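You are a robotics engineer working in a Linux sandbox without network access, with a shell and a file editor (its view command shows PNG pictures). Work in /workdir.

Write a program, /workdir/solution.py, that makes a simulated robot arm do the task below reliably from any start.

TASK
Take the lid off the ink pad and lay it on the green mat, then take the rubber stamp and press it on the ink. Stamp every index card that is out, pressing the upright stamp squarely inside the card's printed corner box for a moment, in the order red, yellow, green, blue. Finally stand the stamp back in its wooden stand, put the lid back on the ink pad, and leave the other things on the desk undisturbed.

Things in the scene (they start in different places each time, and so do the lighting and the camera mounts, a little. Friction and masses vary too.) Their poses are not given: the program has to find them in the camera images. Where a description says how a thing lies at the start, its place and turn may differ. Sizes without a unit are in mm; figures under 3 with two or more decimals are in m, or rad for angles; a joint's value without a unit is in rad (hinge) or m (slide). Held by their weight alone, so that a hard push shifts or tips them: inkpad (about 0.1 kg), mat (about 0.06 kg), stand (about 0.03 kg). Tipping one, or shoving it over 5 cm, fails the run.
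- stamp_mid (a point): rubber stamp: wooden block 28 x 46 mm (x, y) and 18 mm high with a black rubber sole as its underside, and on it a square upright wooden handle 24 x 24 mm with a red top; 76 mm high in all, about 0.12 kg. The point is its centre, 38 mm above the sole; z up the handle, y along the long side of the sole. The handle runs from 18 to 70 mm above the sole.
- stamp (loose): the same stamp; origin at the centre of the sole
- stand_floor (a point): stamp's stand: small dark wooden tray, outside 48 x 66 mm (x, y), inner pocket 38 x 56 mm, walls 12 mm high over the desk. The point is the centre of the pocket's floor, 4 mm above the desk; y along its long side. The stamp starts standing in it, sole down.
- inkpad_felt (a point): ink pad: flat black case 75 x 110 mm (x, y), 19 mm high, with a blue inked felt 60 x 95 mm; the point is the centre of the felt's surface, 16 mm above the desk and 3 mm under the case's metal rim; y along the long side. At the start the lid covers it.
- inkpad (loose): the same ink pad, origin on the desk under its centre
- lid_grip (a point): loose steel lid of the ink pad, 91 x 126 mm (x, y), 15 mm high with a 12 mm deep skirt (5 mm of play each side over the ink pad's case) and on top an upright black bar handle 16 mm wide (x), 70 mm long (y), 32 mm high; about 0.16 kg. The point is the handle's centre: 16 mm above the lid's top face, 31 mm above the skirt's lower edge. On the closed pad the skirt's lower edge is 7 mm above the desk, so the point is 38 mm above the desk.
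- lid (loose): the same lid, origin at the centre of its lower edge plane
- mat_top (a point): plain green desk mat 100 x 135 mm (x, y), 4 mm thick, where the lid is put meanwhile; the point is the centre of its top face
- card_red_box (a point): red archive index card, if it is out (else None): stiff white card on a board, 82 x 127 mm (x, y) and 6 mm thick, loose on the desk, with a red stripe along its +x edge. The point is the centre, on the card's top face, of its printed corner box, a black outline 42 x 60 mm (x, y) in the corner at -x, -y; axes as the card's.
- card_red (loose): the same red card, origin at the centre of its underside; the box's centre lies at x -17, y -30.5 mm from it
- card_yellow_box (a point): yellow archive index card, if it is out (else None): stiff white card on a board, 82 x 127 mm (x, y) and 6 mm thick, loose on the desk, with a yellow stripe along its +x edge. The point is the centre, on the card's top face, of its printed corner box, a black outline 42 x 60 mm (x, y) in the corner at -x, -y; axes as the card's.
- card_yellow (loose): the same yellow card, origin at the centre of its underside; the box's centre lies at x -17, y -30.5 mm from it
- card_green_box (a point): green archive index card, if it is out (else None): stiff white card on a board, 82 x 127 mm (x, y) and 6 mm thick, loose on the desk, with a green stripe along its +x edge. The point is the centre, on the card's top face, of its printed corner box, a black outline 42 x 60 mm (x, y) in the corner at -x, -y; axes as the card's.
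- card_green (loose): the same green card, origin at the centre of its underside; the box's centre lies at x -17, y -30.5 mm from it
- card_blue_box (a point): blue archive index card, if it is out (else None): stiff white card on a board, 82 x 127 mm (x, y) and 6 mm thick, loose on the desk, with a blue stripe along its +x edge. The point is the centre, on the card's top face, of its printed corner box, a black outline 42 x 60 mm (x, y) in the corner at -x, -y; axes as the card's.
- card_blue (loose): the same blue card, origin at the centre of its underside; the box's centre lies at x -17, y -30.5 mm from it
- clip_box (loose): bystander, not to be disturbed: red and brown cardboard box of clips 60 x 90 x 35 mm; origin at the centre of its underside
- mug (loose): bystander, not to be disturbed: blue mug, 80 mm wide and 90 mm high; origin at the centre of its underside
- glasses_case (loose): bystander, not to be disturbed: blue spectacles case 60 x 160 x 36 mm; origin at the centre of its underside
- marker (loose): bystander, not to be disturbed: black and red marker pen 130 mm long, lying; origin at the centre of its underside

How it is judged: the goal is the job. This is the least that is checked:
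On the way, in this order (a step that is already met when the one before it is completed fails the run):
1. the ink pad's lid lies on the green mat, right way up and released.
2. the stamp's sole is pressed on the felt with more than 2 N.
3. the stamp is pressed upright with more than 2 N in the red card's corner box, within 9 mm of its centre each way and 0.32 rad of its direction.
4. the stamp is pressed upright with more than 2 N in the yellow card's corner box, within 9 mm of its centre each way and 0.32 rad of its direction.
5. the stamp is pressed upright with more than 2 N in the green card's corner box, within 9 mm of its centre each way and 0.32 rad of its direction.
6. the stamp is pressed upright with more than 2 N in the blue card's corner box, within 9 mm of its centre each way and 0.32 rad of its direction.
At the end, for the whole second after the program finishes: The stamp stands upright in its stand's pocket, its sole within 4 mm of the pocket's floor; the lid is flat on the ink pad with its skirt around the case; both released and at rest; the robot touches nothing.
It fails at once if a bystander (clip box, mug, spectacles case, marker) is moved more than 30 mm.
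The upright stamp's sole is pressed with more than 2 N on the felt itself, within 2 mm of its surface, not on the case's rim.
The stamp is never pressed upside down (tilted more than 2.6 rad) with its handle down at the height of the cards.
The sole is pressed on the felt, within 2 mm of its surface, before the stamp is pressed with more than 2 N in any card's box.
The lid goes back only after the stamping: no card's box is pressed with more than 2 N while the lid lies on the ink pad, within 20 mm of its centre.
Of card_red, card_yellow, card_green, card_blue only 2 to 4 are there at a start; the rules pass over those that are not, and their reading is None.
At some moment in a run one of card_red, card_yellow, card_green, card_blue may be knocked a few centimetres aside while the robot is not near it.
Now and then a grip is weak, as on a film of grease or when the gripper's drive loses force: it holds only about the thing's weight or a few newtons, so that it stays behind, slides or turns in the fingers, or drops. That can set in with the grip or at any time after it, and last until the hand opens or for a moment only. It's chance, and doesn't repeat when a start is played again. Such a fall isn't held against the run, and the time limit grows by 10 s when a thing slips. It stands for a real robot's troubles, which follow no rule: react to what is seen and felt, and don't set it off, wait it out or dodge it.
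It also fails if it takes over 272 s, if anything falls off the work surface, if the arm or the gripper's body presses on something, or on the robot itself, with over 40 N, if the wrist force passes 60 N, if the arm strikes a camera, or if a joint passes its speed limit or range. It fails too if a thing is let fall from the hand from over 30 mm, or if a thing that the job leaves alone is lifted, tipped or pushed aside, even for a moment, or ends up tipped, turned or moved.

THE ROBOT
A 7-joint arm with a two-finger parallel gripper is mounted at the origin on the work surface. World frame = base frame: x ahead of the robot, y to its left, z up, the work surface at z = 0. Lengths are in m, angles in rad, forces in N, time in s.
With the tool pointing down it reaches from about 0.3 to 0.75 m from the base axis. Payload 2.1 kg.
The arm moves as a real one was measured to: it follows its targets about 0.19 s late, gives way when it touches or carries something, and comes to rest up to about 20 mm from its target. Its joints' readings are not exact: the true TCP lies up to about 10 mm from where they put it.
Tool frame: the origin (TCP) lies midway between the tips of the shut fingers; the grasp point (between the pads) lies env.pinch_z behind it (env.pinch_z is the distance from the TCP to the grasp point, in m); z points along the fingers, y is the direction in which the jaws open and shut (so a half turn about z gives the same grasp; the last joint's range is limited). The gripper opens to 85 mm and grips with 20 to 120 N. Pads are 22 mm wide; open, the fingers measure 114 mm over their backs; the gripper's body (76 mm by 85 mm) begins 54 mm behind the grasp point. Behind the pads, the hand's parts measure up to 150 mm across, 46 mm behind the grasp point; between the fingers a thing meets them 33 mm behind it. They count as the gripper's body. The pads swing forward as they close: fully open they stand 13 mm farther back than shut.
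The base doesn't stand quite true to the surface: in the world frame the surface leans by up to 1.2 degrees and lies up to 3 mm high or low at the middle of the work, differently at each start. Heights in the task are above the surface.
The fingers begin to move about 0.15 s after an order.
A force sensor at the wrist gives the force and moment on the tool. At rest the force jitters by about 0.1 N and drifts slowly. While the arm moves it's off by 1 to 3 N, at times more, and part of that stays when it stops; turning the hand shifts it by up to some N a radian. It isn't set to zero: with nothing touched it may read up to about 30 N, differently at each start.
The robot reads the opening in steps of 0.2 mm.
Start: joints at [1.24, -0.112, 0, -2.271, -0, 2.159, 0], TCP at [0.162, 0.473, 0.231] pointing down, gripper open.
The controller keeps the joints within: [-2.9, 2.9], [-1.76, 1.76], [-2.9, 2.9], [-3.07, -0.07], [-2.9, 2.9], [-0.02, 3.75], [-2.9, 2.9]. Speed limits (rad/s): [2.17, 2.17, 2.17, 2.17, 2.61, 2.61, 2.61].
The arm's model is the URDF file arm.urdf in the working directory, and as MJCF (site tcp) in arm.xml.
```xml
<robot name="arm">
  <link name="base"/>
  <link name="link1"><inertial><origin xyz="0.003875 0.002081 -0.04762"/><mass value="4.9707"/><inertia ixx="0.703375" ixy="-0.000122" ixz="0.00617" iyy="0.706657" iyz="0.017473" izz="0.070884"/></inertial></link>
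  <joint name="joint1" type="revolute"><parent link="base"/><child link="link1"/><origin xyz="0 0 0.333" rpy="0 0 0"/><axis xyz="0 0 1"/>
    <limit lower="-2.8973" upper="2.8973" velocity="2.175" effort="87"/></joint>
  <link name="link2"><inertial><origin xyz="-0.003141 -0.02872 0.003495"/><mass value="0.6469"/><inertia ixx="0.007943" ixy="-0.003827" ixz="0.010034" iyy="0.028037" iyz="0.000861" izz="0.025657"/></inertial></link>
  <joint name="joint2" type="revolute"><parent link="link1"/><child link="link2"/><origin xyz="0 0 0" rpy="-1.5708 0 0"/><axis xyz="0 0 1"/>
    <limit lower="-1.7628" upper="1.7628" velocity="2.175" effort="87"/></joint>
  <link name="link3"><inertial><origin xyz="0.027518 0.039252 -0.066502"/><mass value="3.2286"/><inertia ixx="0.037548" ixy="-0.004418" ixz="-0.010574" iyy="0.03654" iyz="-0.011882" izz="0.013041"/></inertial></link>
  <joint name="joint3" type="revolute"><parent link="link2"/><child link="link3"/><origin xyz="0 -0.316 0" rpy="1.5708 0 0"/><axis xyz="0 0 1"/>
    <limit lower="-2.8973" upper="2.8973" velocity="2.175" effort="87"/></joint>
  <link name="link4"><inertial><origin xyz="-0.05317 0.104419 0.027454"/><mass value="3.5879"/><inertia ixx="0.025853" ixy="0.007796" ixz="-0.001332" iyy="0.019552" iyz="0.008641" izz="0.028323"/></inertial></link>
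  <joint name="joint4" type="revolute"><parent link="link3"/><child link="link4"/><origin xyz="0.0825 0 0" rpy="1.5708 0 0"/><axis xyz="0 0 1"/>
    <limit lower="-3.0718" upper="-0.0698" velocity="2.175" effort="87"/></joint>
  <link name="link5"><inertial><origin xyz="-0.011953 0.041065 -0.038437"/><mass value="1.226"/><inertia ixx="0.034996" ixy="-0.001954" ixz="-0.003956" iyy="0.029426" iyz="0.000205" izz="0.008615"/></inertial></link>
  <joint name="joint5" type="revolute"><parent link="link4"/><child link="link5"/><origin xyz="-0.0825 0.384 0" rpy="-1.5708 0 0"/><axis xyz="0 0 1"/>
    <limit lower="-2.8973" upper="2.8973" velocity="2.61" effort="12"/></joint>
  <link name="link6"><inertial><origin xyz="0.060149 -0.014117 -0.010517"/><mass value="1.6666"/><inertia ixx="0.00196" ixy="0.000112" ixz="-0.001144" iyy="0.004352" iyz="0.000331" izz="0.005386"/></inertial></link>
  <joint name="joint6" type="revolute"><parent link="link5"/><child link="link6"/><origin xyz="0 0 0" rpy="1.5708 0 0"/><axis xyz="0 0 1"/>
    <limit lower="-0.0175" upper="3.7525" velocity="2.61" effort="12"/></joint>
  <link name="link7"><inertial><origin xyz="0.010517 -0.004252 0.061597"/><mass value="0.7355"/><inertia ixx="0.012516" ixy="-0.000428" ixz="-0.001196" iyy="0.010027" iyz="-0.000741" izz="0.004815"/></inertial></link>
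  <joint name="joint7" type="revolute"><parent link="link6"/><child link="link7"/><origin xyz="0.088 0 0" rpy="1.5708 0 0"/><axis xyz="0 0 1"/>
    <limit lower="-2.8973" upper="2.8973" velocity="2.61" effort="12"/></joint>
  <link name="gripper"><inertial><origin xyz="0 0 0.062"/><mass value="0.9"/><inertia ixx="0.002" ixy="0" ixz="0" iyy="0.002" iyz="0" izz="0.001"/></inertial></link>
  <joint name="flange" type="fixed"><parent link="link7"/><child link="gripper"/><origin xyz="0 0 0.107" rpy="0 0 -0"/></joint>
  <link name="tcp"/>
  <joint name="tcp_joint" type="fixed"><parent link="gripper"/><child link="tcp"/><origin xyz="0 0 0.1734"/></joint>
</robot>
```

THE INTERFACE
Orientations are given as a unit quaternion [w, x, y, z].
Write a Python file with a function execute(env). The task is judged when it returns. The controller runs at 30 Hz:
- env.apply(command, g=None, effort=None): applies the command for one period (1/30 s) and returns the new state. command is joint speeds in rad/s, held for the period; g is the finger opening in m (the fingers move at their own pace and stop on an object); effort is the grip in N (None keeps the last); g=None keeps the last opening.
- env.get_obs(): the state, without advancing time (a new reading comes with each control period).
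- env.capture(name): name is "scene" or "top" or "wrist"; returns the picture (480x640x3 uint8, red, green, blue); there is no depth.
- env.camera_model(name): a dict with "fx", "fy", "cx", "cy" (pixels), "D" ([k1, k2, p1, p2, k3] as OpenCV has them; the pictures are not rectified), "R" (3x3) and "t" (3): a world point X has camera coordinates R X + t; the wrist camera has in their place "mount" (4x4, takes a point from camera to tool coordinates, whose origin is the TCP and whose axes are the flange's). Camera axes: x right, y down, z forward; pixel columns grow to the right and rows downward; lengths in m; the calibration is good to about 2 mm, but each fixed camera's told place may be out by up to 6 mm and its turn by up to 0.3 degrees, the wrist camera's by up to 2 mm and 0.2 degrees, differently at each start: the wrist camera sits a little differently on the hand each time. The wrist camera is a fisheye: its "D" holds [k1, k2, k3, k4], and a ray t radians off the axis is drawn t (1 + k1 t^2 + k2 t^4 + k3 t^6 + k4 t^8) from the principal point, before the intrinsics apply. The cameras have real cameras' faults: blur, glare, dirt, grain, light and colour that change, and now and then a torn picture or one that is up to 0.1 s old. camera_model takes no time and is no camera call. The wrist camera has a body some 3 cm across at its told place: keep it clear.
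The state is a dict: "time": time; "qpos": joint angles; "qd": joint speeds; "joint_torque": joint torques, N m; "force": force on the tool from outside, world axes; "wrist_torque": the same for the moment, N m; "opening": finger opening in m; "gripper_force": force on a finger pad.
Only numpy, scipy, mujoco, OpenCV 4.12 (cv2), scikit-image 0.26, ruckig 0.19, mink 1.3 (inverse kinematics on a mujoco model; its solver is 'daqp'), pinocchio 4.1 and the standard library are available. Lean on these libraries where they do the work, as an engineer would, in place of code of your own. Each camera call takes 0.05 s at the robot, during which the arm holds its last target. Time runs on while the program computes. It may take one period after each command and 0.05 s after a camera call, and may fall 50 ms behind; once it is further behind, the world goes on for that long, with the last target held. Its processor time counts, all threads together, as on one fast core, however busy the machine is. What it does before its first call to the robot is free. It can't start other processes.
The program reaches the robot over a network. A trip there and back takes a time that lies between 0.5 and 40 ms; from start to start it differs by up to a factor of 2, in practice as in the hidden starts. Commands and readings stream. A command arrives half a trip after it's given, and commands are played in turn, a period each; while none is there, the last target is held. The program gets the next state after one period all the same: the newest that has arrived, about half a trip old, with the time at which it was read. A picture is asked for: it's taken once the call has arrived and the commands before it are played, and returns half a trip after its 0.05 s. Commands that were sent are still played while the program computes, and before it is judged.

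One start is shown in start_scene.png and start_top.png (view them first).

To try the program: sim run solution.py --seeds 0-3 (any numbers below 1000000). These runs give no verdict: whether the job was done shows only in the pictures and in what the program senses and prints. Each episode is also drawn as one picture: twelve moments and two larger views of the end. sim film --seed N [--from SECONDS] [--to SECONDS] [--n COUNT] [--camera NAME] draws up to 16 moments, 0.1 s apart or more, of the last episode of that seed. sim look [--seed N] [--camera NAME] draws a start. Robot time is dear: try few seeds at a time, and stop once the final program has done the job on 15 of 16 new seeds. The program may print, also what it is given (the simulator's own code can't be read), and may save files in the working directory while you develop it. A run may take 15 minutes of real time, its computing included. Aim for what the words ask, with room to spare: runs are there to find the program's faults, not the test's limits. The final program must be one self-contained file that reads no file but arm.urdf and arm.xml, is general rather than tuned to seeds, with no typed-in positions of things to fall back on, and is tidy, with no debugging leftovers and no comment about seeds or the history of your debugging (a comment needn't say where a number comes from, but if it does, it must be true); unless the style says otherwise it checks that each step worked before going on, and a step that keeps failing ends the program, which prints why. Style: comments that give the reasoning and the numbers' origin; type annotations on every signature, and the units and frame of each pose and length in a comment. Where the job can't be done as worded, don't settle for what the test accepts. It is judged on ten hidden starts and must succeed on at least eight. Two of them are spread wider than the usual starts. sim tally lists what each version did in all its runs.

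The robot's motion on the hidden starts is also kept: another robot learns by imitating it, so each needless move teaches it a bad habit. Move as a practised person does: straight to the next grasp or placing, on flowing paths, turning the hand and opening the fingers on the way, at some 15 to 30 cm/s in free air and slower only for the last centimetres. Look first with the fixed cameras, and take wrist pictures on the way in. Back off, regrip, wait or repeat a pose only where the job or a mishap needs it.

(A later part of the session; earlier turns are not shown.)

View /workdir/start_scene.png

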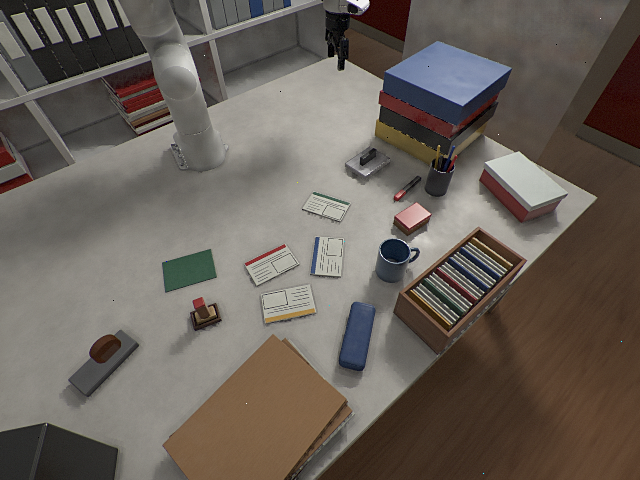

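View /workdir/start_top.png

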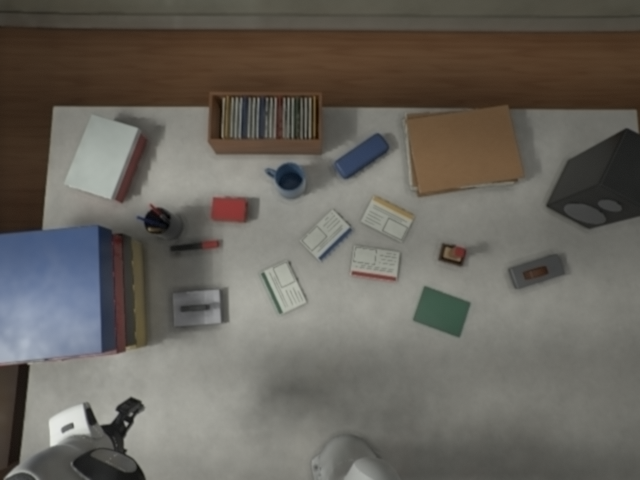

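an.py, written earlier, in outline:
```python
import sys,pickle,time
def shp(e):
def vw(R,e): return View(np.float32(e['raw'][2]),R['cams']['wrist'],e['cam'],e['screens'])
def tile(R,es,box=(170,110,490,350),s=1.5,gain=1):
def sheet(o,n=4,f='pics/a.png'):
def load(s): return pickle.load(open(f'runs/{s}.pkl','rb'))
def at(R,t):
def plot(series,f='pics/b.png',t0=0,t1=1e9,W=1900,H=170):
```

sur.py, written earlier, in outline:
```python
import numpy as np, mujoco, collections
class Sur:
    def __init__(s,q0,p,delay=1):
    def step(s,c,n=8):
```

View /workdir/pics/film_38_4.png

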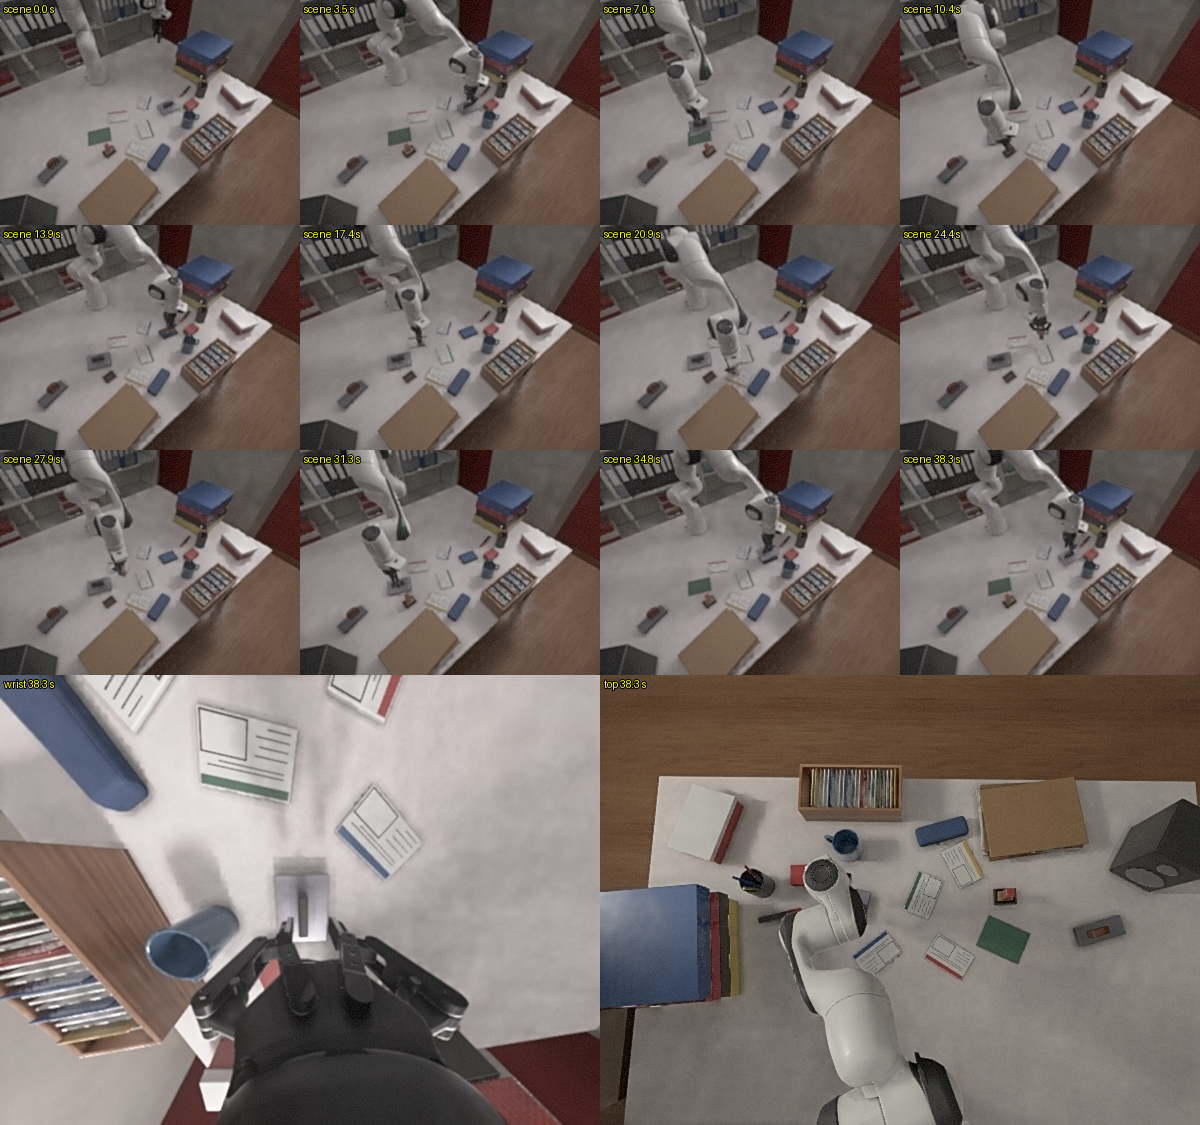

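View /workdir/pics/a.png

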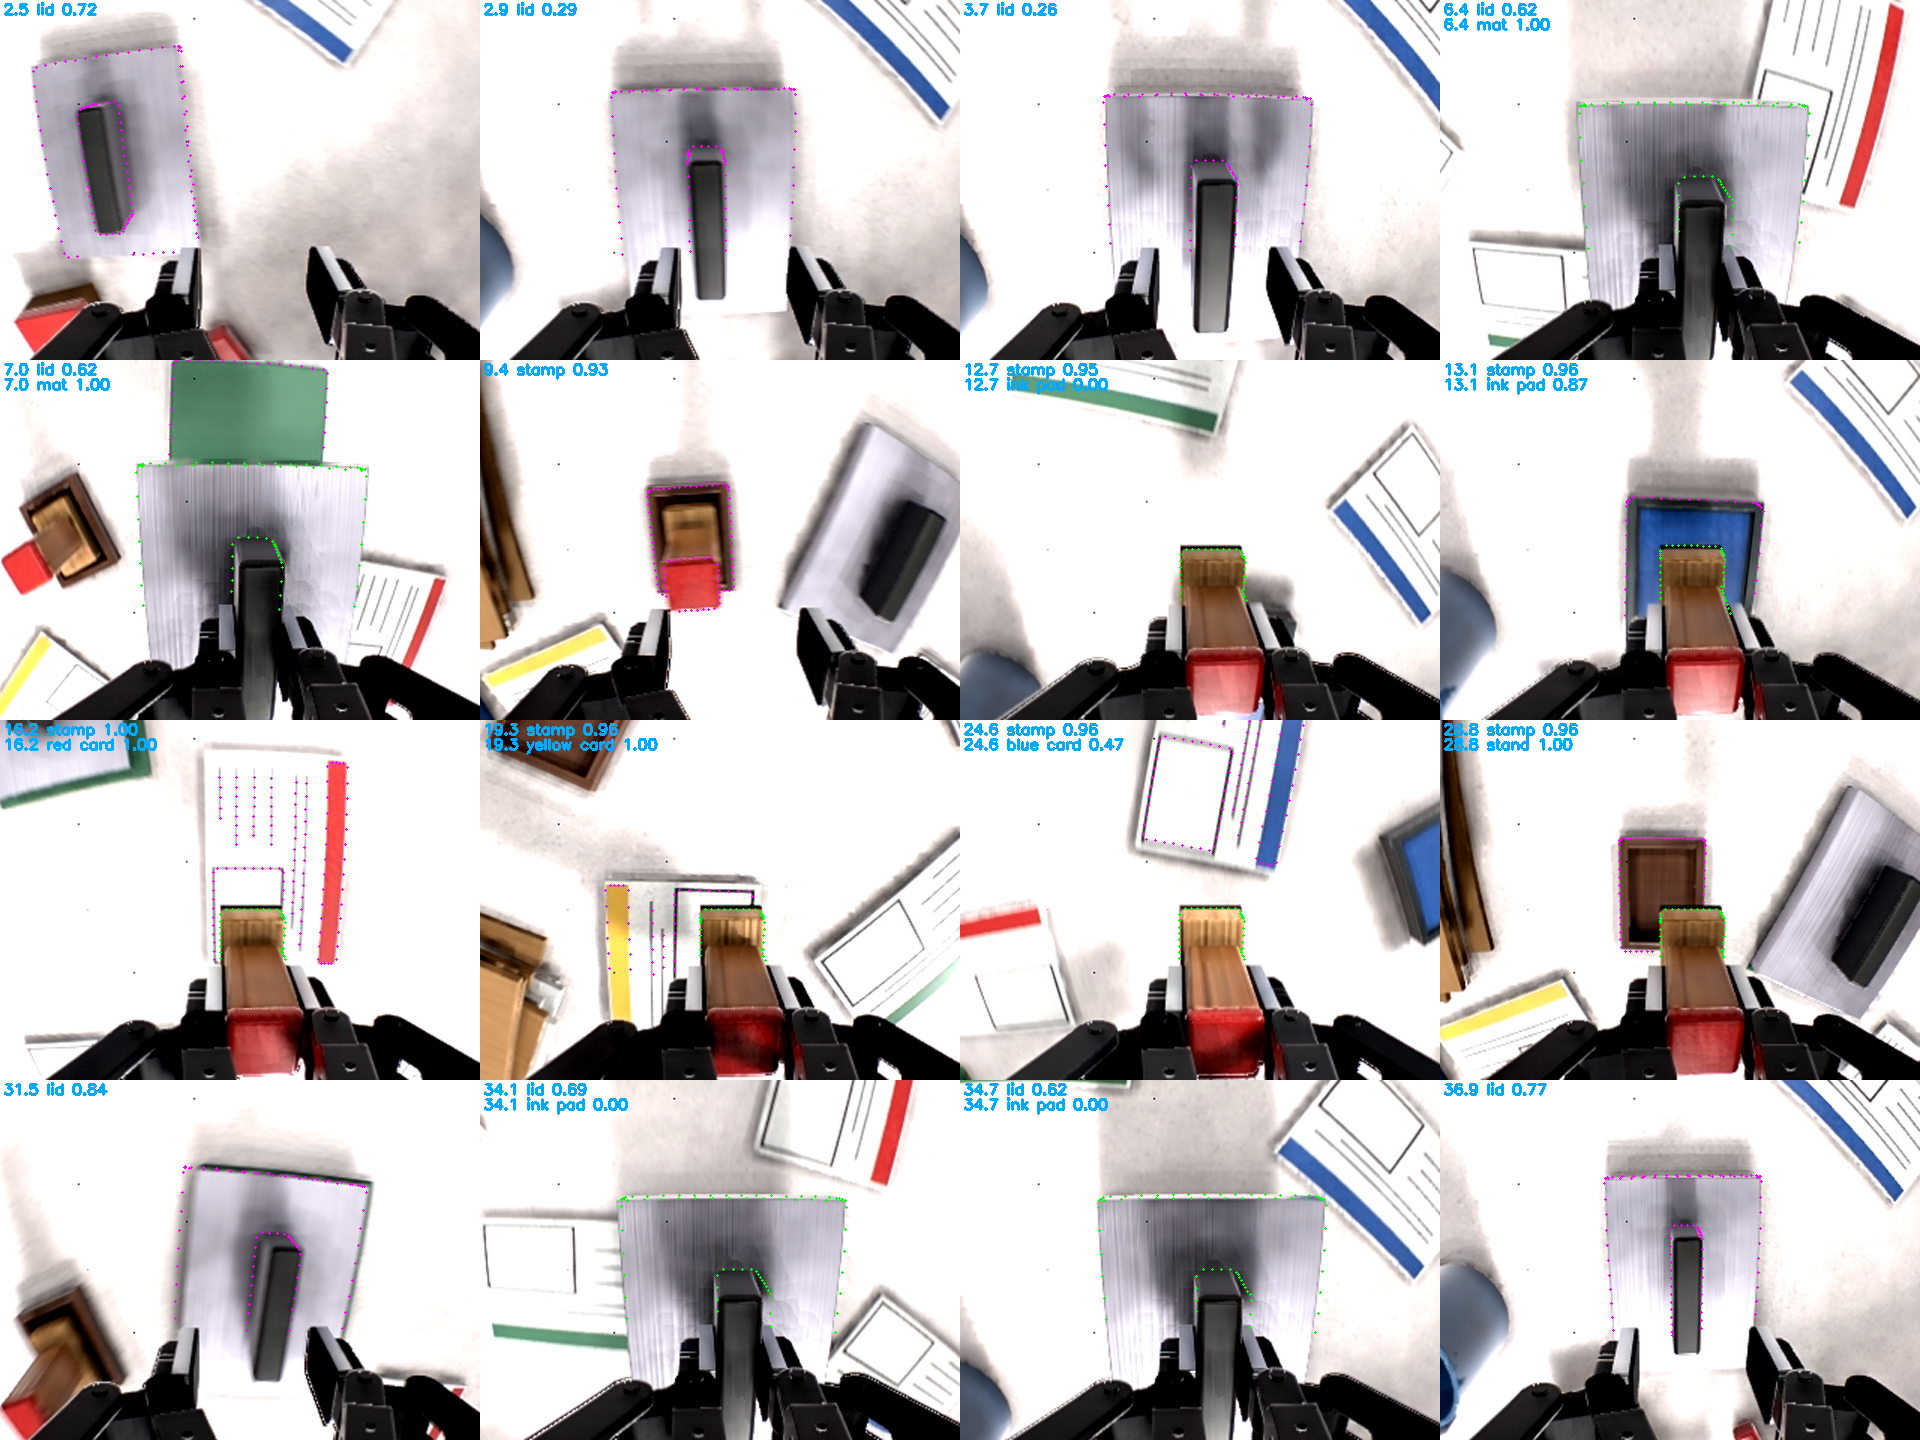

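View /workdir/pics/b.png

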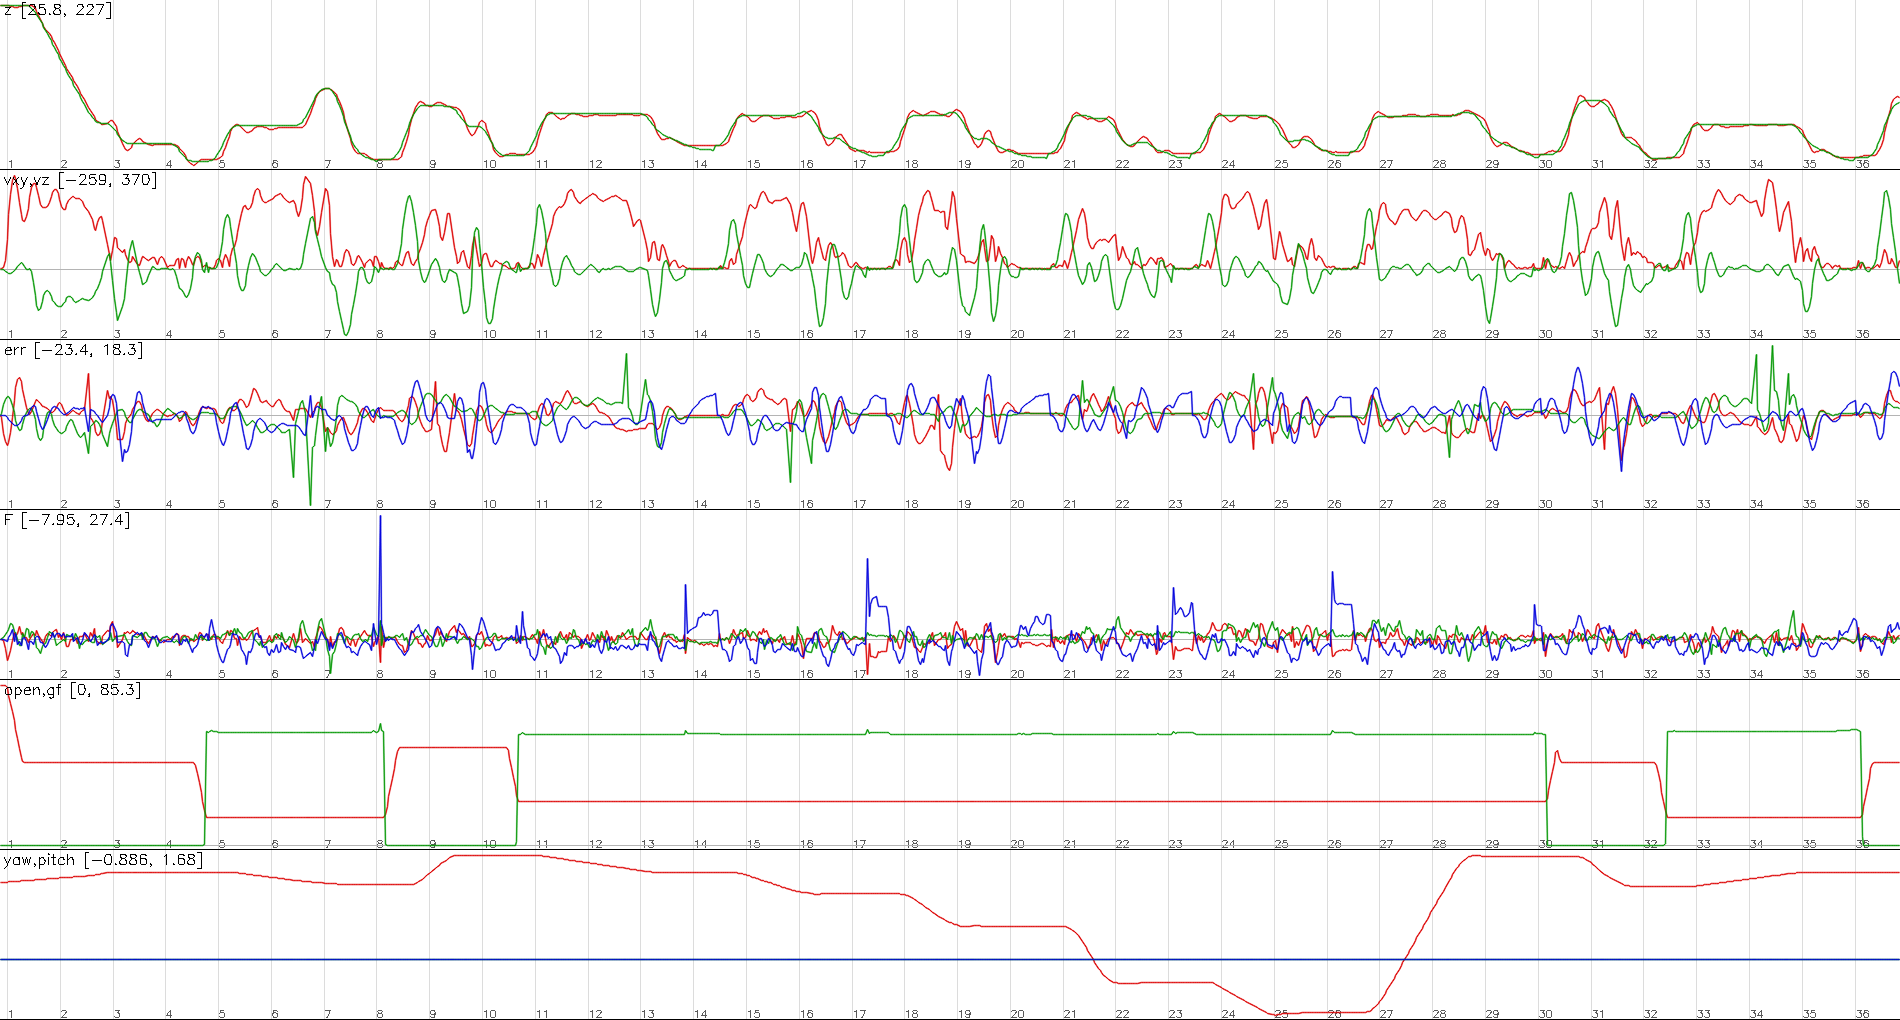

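```bash
cd /workdir; cat > refit.py <<'E'
from an import *
from scipy.optimize import least_squares
from multiprocessing import Pool
R=load(4);T=R['tr'];K=Kinematics()
# rebuild the commands
o=R['pics'][1][3];after={round(p[1]['time'],4):p[3] for p in R['pics']}
q=o['qpos'];plan=deque([(q,q*0)]*3,3);sent=q.copy();trim=q*0;clock=o['time']-PERIOD;C=[]
for r in T:
    du=np.clip(o['time']-clock,PERIOD,3*PERIOD);clock=o['time'];lj,ls=plan[-1];j=K.inverse(tool_pose(r['aim']),lj);v=(j-lj)/du;a=np.clip((v-ls)/du,-5,5);plan.append((j,v));e=plan[0][0]-o['qpos']
    if np.abs(v).max()<.25 and r['force'][2]-T[0]['force'][2]<1.5: trim=np.clip(trim+2/30*np.clip(e,-.004,.004),-.03,.03)
    w=j+.16*v+.016*a+np.array([0.005, 0.010, 0.005, 0.012, 0.008, 0.017, 0.013])*np.tanh((v+.12*a)/.02)+1.2*np.clip(e,-.06,.06)+.1*(plan[0][1]-o['qd'])+trim
    sent=sent+np.clip((w-sent)*30,-JOINT_SPEEDS,JOINT_SPEEDS)/30;C.append(sent);o=after.get(round(r['time'],4),r)
t=np.array([r['time'] for r in T]);Q=np.array([r['qpos'] for r in T]);C=np.array(C)
print(np.unique(np.diff(t).round(3),return_counts=True))
L=[l for l in pickle.load(open('p1.pkl','rb'))[0] if l['time']<12]
sets=[(np.array([l['time'] for l in L]),np.array([l['cmd'] for l in L]),np.array([l['qpos'] for l in L]))]
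for a,b in((0,7.8),(10.8,13.6),(14.5,17.1),(17.7,20),(20.8,22.9),(23.5,25.9),(26.6,29.7)):
    m=(t>a)&(t<b);sets.append((t[m],C[m],Q[m]))
pickle.dump(sets,open('sets.pkl','wb'))
E
python refit.py
cat > sur.py <<'E'
import numpy as np, mujoco
mujoco.set_mju_user_warning(lambda s:None)
Kq=np.array([40,30,50,25,35,25,10.]);Kqd=np.array([4,6,5,5,3,2,1.])
class Sur:
    # p: Kx Kr Dx Dr kq kqd fr*7 bias*3 tau delay
    def __init__(s,q0,p,c0=None):
        s.m=mujoco.MjModel.from_xml_path('arm.xml'); s.m.opt.gravity[:]=0; s.m.opt.timestep=1/240; s.m.opt.integrator=3
        s.m.dof_frictionloss[:]=np.abs(p[6:13]); s.m.dof_damping[:]=abs(p[5])*Kqd; s.m.dof_solimp[:,:2]=[.99,.999]; s.m.dof_solref[:,0]=0.009
        c0=q0 if c0 is None else c0
        s.d=mujoco.MjData(s.m); s.d.qpos[:]=q0; s.p=p; s.f=c0.copy(); s.h=[c0.copy()]*60; s.J=np.zeros((6,7)); mujoco.mj_forward(s.m,s.d); s.ext=lambda d:np.zeros(3)
    def step(s,c,n=8):
        p=s.p; d=s.d; J=s.J
        mujoco.mj_jacSite(s.m,d,J[:3],J[3:],0)
        Kp=J.T@(np.repeat(p[:2],3)[:,None]*J)+np.diag(p[4]*Kq); Kd=J.T@(np.repeat(p[2:4],3)[:,None]*J)
        b=np.array([0,p[13],0,p[14],0,p[15],0]); k,fr=divmod(abs(p[17])*240,1);k=int(k)
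        for i in range(n):
            s.h.append(c); s.f+=(s.h[-1-k]*(1-fr)+s.h[-2-k]*fr-s.f)*min(1,1/240/abs(p[16]))
            d.qfrc_applied[:]=Kp@(s.f-d.qpos)-Kd@d.qvel+b; mujoco.mj_step(s.m,d)
        return d.qpos.copy()
def res(p):
    o=[]
    for t,C,Q in sets:
        s=Sur(Q[0],p,C[0])
        for k in range(1,len(t)):
            n=round((t[k]-t[k-1])*240)-8
            if n>0: s.step(C[k-1],n)
            o.append((s.step(C[k])-Q[k])*(k>10))
    return np.ravel(o)*1e3
if __name__=='__main__':
    import pickle; from scipy.optimize import least_squares; from multiprocessing import Pool
    np.set_printoptions(linewidth=200,suppress=True,precision=3)
    sets=pickle.load(open('sets.pkl','rb'))
    p0=np.array([362,24,18.3,2.43,1.516,1.403,1.25,1.31,1.02,.9,1.0,.98,.54,1.06,-.415,-.1,.086,.033]);print(res(p0).reshape(-1,7).std(0))
    with Pool(4) as P:
        def jac(p):
            r=P.map(res,[p]+[p+np.eye(18)[i]*.03*abs(p0[i]) for i in range(18)]);return np.array([(r[i+1]-r[0])/(.03*abs(p0[i])) for i in range(18)]).T
        r=least_squares(res,p0,jac,x_scale=np.abs(p0),max_nfev=25,loss='soft_l1',f_scale=2); print(r.x.round(3).tolist(),r.fun.reshape(-1,7).std(0));np.save('P.npy',r.x)
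E
time python sur.py
```

```text
(array([0.03, 0.08, 0.09]), array([992,  25,   9]))
[1.83  5.717 1.388 2.676 4.707 4.852 3.537]
[362.294, 19.294, 22.839, 2.447, 2.046, 1.995, 1.819, 1.898, 1.287, 1.116, 2.152, 1.301, 0.61, 2.172, -0.915, -0.042, 0.039, 0.069] [1.977 5.063 1.673 2.131 0.636 2.57  1.692]

real	0m32.978s
user	1m33.756s
sys	0m0.468s
```

```bash
cd /workdir; python - <<'E'
s=open('sur.py').read()
s=s.replace("abs(p[5])*Kqd;","abs(p[5]*p[18:25])*Kqd; s.m.dof_armature[:]*=abs(p[32:39]);").replace("p[4]*Kq)","p[4]*p[25:32]*Kq)").replace("p0=np.array([362,24,18.3,2.43,1.516,1.403,1.25,1.31,1.02,.9,1.0,.98,.54,1.06,-.415,-.1,.086,.033])","p0=np.r_[362,19,23,2.4,1.5,1.5,1.3,1.4,1,.9,1.5,1,.5,1,-.5,-.1,.05,.06,np.ones(21)]").replace("18)","39)")
open('sur.py','w').write(s)
E
time python sur.py; python - <<'E'
import sur,pickle,numpy as np
from an import plot
sur.sets=S=pickle.load(open('sets.pkl','rb'));r=sur.res(np.load('P.npy')).reshape(-1,7)
C=np.vstack([s[1][1:] for s in S]);Q=np.vstack([s[2][1:] for s in S]);t=np.arange(len(r))/30
plot([(f'j{j}',t,np.c_[(C-Q)[:,j]*1e3,r[:,j]*3]) for j in(0,1,3,5)],H=220)
E
```

View /workdir/pics/b.png

```text
[1.817 5.732 1.244 2.181 1.951 4.861 2.814]
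[337.454, 16.732, 22.445, 2.151, 1.251, 1.183, 0.653, 2.292, 1.261, 1.229, 2.49, 1.67, 0.543, 2.408, -0.887, 0.102, 0.02, 0.076, 1.516, 2.087, -0.726, 1.76, 3.151, 2.901, 1.699, 0.94, 2.15, 0.997, 1.528, 2.232, 2.275, 1.381, 0.674, 4.682, 1.874, 2.526, 1.401, 3.615, 1.276] [1.046 4.802 1.196 1.915 0.586 2.354 1.279]

real	2m27.475s
user	8m14.809s
sys	0m1.417s
```

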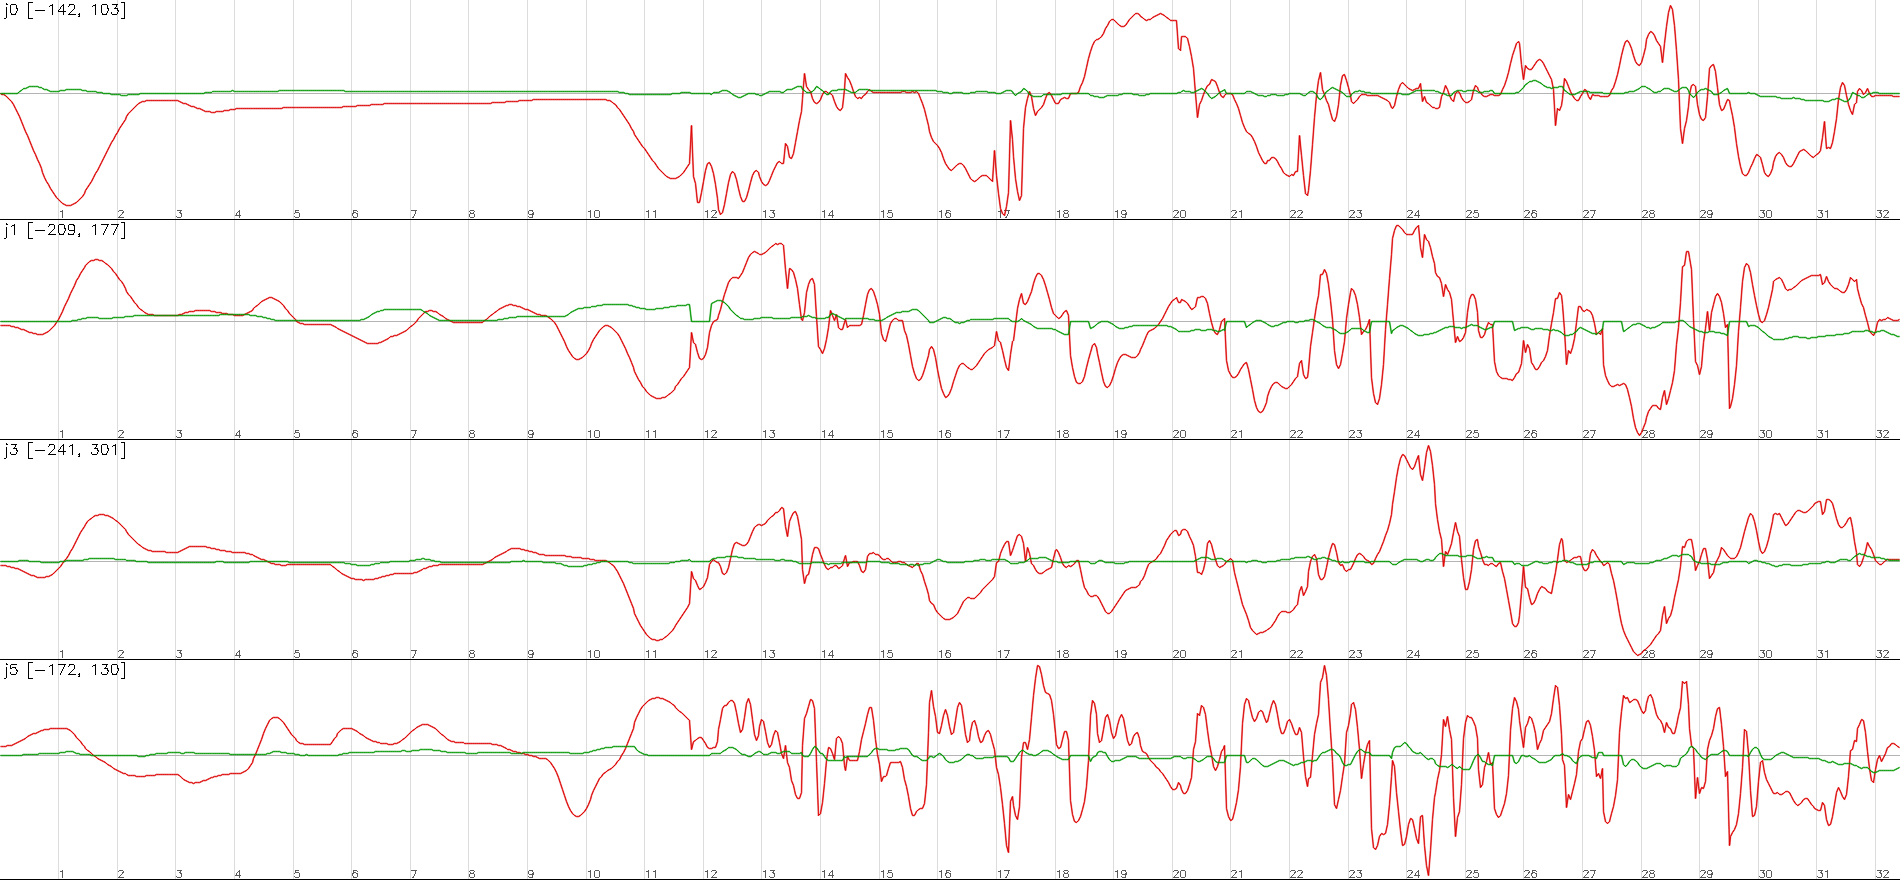

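```bash
cd /workdir; cat > tune.py <<'E'
from an import *
from sur import Sur
from multiprocessing import Pool
P=np.load('P.npy');P[13:16]=(.3,-.2,0);P[20]=1.5;K=Kinematics();h=np.pi/2
def ref(mode):
    q=np.array([1.24,-0.112,0,-2.271,0,2.159,0]);x=coordinates(K.forward(q),1.24);A=Glide(x[[0,1,3,4,5]],[.55,.55,3,2,2]);Z=Glide(x[2:3],[.6]);out=[];t=0;owe=0
    for w,zh in (([.565,.225,.03,h],.08),([.42,-.1,.04,.7],.09),([.66,-.15,.04,-.3],.09),([.4,.35,.04,1.8],.09)):
        w=np.r_[w,0,0];looks=[.08,.012];rest=0;z0=x[2];s0=x.copy()
        while rest<15:
            away=norm(w[:2]-x[:2]);tg=w.copy();tg[2]=zh if away>.025 else w[2]
            if x[2]<.052 and away>.1: tg[[0,1,3]]=s0[[0,1,3]]
            cap=bool(looks) and away<looks[0];looks=looks[cap:]
            du=PERIOD+owe+(.028 if cap and mode==2 else 0);owe=0
            hd=np.abs(unit(tg[:2]-x[:2])).max()
            x=x.copy();x[[0,1,3,4,5]]=A.advance(tg[[0,1,3,4,5]],[.28*max(hd,.7)]*2+[1.5,1,1],du);x[2]=Z.advance(tg[2:3],[.2 if tg[2]>x[2] else np.sqrt(.03**2+.4*max(0,x[2]-w[2]-.008))],du)[0]
            q2=K.inverse(tool_pose(x),q);out.append((du,q2,cap,x[2]<w[2]+.008 and away<.01));q=q2
            if cap: owe={0:0,1:.054,2:.026}[mode]
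            rest+=norm(x-w)<1e-4
    return out
FR=np.array([0.005, 0.010, 0.005, 0.012, 0.008, 0.017, 0.013])
def sim(g,Rf,dl,fs,bias,full=False):
    lead=np.array([g[0],g[1],g[0],g[2],g[3],g[3],g[4]]);b=np.array([g[5],g[6],g[5],g[7],g[8],g[8],g[8]]);kp,kd,ki,D,f,fa=g[9:15]
    p=P.copy();p[17]+=dl;p[6:13]*=fs;p[13:16]=bias;q=Rf[0][1];s=Sur(q,p);qd=q*0;t=0;tp=0;H=[(-1,q,q*0),(0,q,q*0)];I=q*0;sent=q.copy();E=[];EV=[];fine=[];J=np.zeros((6,7));rs=np.random.RandomState(0)
    for du,j,cap,fn in Rf:
        v=(j-H[-1][1])/du;a=np.clip((v-H[-1][2])/du,-5,5);tp+=du;H.append((tp,j,v));H=H[-10:]
        tt=(t if Rf[0][0]>0 and MODE else tp-du)-D;ts=[k[0] for k in H];i=np.interp(tt,ts,range(len(H)));i0=min(int(i),len(H)-2);w=i-i0
        jd=H[i0][1]*(1-w)+H[i0+1][1]*w;vd=H[i0][2]*(1-w)+H[i0+1][2]*w;e=jd-q
        if np.abs(v).max()<.25: I=I+ki/30*np.clip(e,-.004,.004)
        c=j+lead*v+b*a+f*FR*np.tanh((v+fa*a)/.02)+kp*e+kd*(vd-qd)+I
        sent=sent+np.clip((c-sent)*30,-JOINT_SPEEDS,JOINT_SPEEDS)/30
        E.append(s.J[:3]@e);EV.append(s.J[:3]@(vd-qd));fine.append(fn)
        q=s.step(sent);t+=PERIOD
        if cap: q=s.step(sent,13);t+=13/240
        qd=s.d.qvel+rs.randn(7)*.002
    E=np.linalg.norm(E,axis=1)*1e3;EV=np.linalg.norm(EV,axis=1)*1e3;fine=np.array(fine)
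    return np.array([np.sqrt((E**2).mean()),np.sqrt((E[fine]**2).mean()),np.sqrt((EV**2).mean()),E.max()])
CASES=((0,.8,(1.2,-.8,-.2)),(.025,1.15,(-1,.6,.1)))
def cost(g):
    r=np.array([sim(g,RF,*c) for c in CASES]);return float((r@[.5,2,.15,0]).mean())
if __name__=='__main__':
  np.set_printoptions(precision=3)
  for MODE in (2,0):
    RF=ref(MODE);m=np.array([.09,.11,.11,.09,.1,.006,.006,.006,.003,.5,.05,2,.08,.9,.05]);sd=np.array([.02]*5+[.003]*4+[.2,.03,1,.015,.2,.03]);rs=np.random.RandomState(1)
    with Pool(4) as Po:
        for it in range(22):
            G=np.abs(m+sd*rs.randn(48,15));c=np.array(Po.map(cost,G));el=G[np.argsort(c)[:10]];sd=.7*sd+.3*np.sqrt(((el-m)**2).mean(0));m=el.mean(0)
    print(MODE,m,cost(m),[sim(m,RF,*c) for c in CASES],flush=True)
E
export OMP_NUM_THREADS=1; time python tune.py 2>&1 | tail
```

```bash
cd /workdir; python - <<'E'
from an import *
R=load(4);K=Kinematics()
# picture time: make the moving fits of one thing agree
for name in ('red card','yellow card','green card','blue card','stand'):
  for e in R['ev']:
    if e['name']==name and e['sup']>.6:
        n,a,_,b=e['raw'];rel=np.linalg.inv(e['tool'])@e['pose'];dt=b['time']-a['time'];row=[]
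        for age in (0,.025,.05,.075,.1):
            w=1-age/dt;q=a['qpos']+(b['qpos']-a['qpos'])*w
            row.append(((K.forward(q)@rel@(STAMP_IN_BOX if 'card' in name else np.eye(4)))[:3,3]*1e3).round(1))
        print(name,'%.3f'%dt,*row,(e['vel'][:3]*1e3).round())
E
```

```text
2 [0.055 0.114 0.112 0.141 0.24  0.011 0.012 0.01  0.002 1.112 0.044 1.996 0.11  0.594 0.016] 9.243075562190976 [array([ 3.049,  1.738, 20.936,  6.742]), array([ 4.797,  2.143, 24.405, 10.423])]
0 [0.067 0.123 0.122 0.136 0.227 0.01  0.015 0.009 0.006 0.705 0.074 1.619 0.088 0.803 0.022] 11.309668349273547 [array([ 4.205,  1.632, 30.051, 13.477]), array([ 5.854,  2.585, 30.986, 10.945])]

real	5m47.941s
user	20m46.911s
sys	0m0.968s
```

```text
red card 0.058 [443.7 -85.6  11.2] [447.7 -79.7  11.2] [451.7 -73.8  11.1] [455.5 -67.8  11.1] [459.3 -61.7  11. ] [-132. -239.   -4.]
red card 0.050 [451.6 -76.8  12.9] [450.7 -72.9  11.8] [449.7 -69.   10.7] [448.7 -65.1   9.7] [447.6 -61.2   8.7] [  44. -104.   23.]
yellow card 0.050 [ 676.2 -127.7    7.6] [ 671.4 -125.5    8.5] [ 666.5 -123.3    9.3] [ 661.5 -121.1   10.1] [ 656.4 -118.9   10.8] [216. -35. -28.]
yellow card 0.050 [ 672.6 -132.9    7.5] [ 669.5 -130.9    7.7] [ 666.5 -128.8    7.8] [ 663.4 -126.8    8. ] [ 660.3 -124.9    8.1] [ 69. -69. -48.]
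yellow card 0.058 [ 665.7 -127.8    0.2] [ 665.7 -128.3    4.4] [ 665.7 -128.9    8.7] [ 665.7 -129.4   12.9] [ 665.6 -130.    17.2] [  -1.    7. -154.]
green card 0.050 [621.2 -26.9   0.8] [622.3 -32.4   1.8] [623.4 -38.    2.8] [624.4 -43.6   3.8] [625.3 -49.4   4.8] [-110.  211.  -59.]
green card 0.050 [623.2 -32.2   4.4] [624.4 -34.7   4.8] [625.6 -37.2   5.2] [626.9 -39.7   5.7] [628.1 -42.3   6.1] [-81.  85. -62.]
green card 0.058 [630.1 -39.3   1.8] [628.5 -38.    4. ] [626.8 -36.6   6.3] [625.2 -35.3   8.5] [623.5 -34.   10.8] [ 36. -50. -71.]
green card 0.050 [626.8 -36.1  11.5] [626.3 -36.2   9.7] [625.7 -36.3   7.8] [625.2 -36.3   5.9] [624.6 -36.4   4. ] [21. -4. 65.]
blue card 0.050 [423.1 104.7   8.4] [427.  101.    8.8] [430.8  97.2   9.2] [434.6  93.3   9.6] [438.3  89.4  10. ] [-119.  124.  -26.]
blue card 0.058 [431.3  94.5   0.7] [431.1  95.7   4.4] [430.9  96.9   8. ] [430.7  98.1  11.6] [430.4  99.2  15.2] [ -18.  -16. -152.]
blue card 0.050 [436.   96.1  14.6] [433.3  96.8  12. ] [430.6  97.4   9.5] [427.9  98.    6.9] [425.2  98.6   4.4] [ 96. -33.  96.]
stand 0.050 [ 616.1 -259.9    5.2] [ 610.8 -256.9    5. ] [ 605.4 -253.8    4.8] [ 599.8 -250.7    4.6] [ 594.1 -247.4    4.4] [  90. -207.    9.]
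stand 0.050 [ 605.4 -254.4    0.9] [ 603.3 -254.3    1.7] [ 601.3 -254.3    2.4] [ 599.2 -254.2    3.2] [ 597.1 -254.2    3.9] [ 84. -39. -24.]
```

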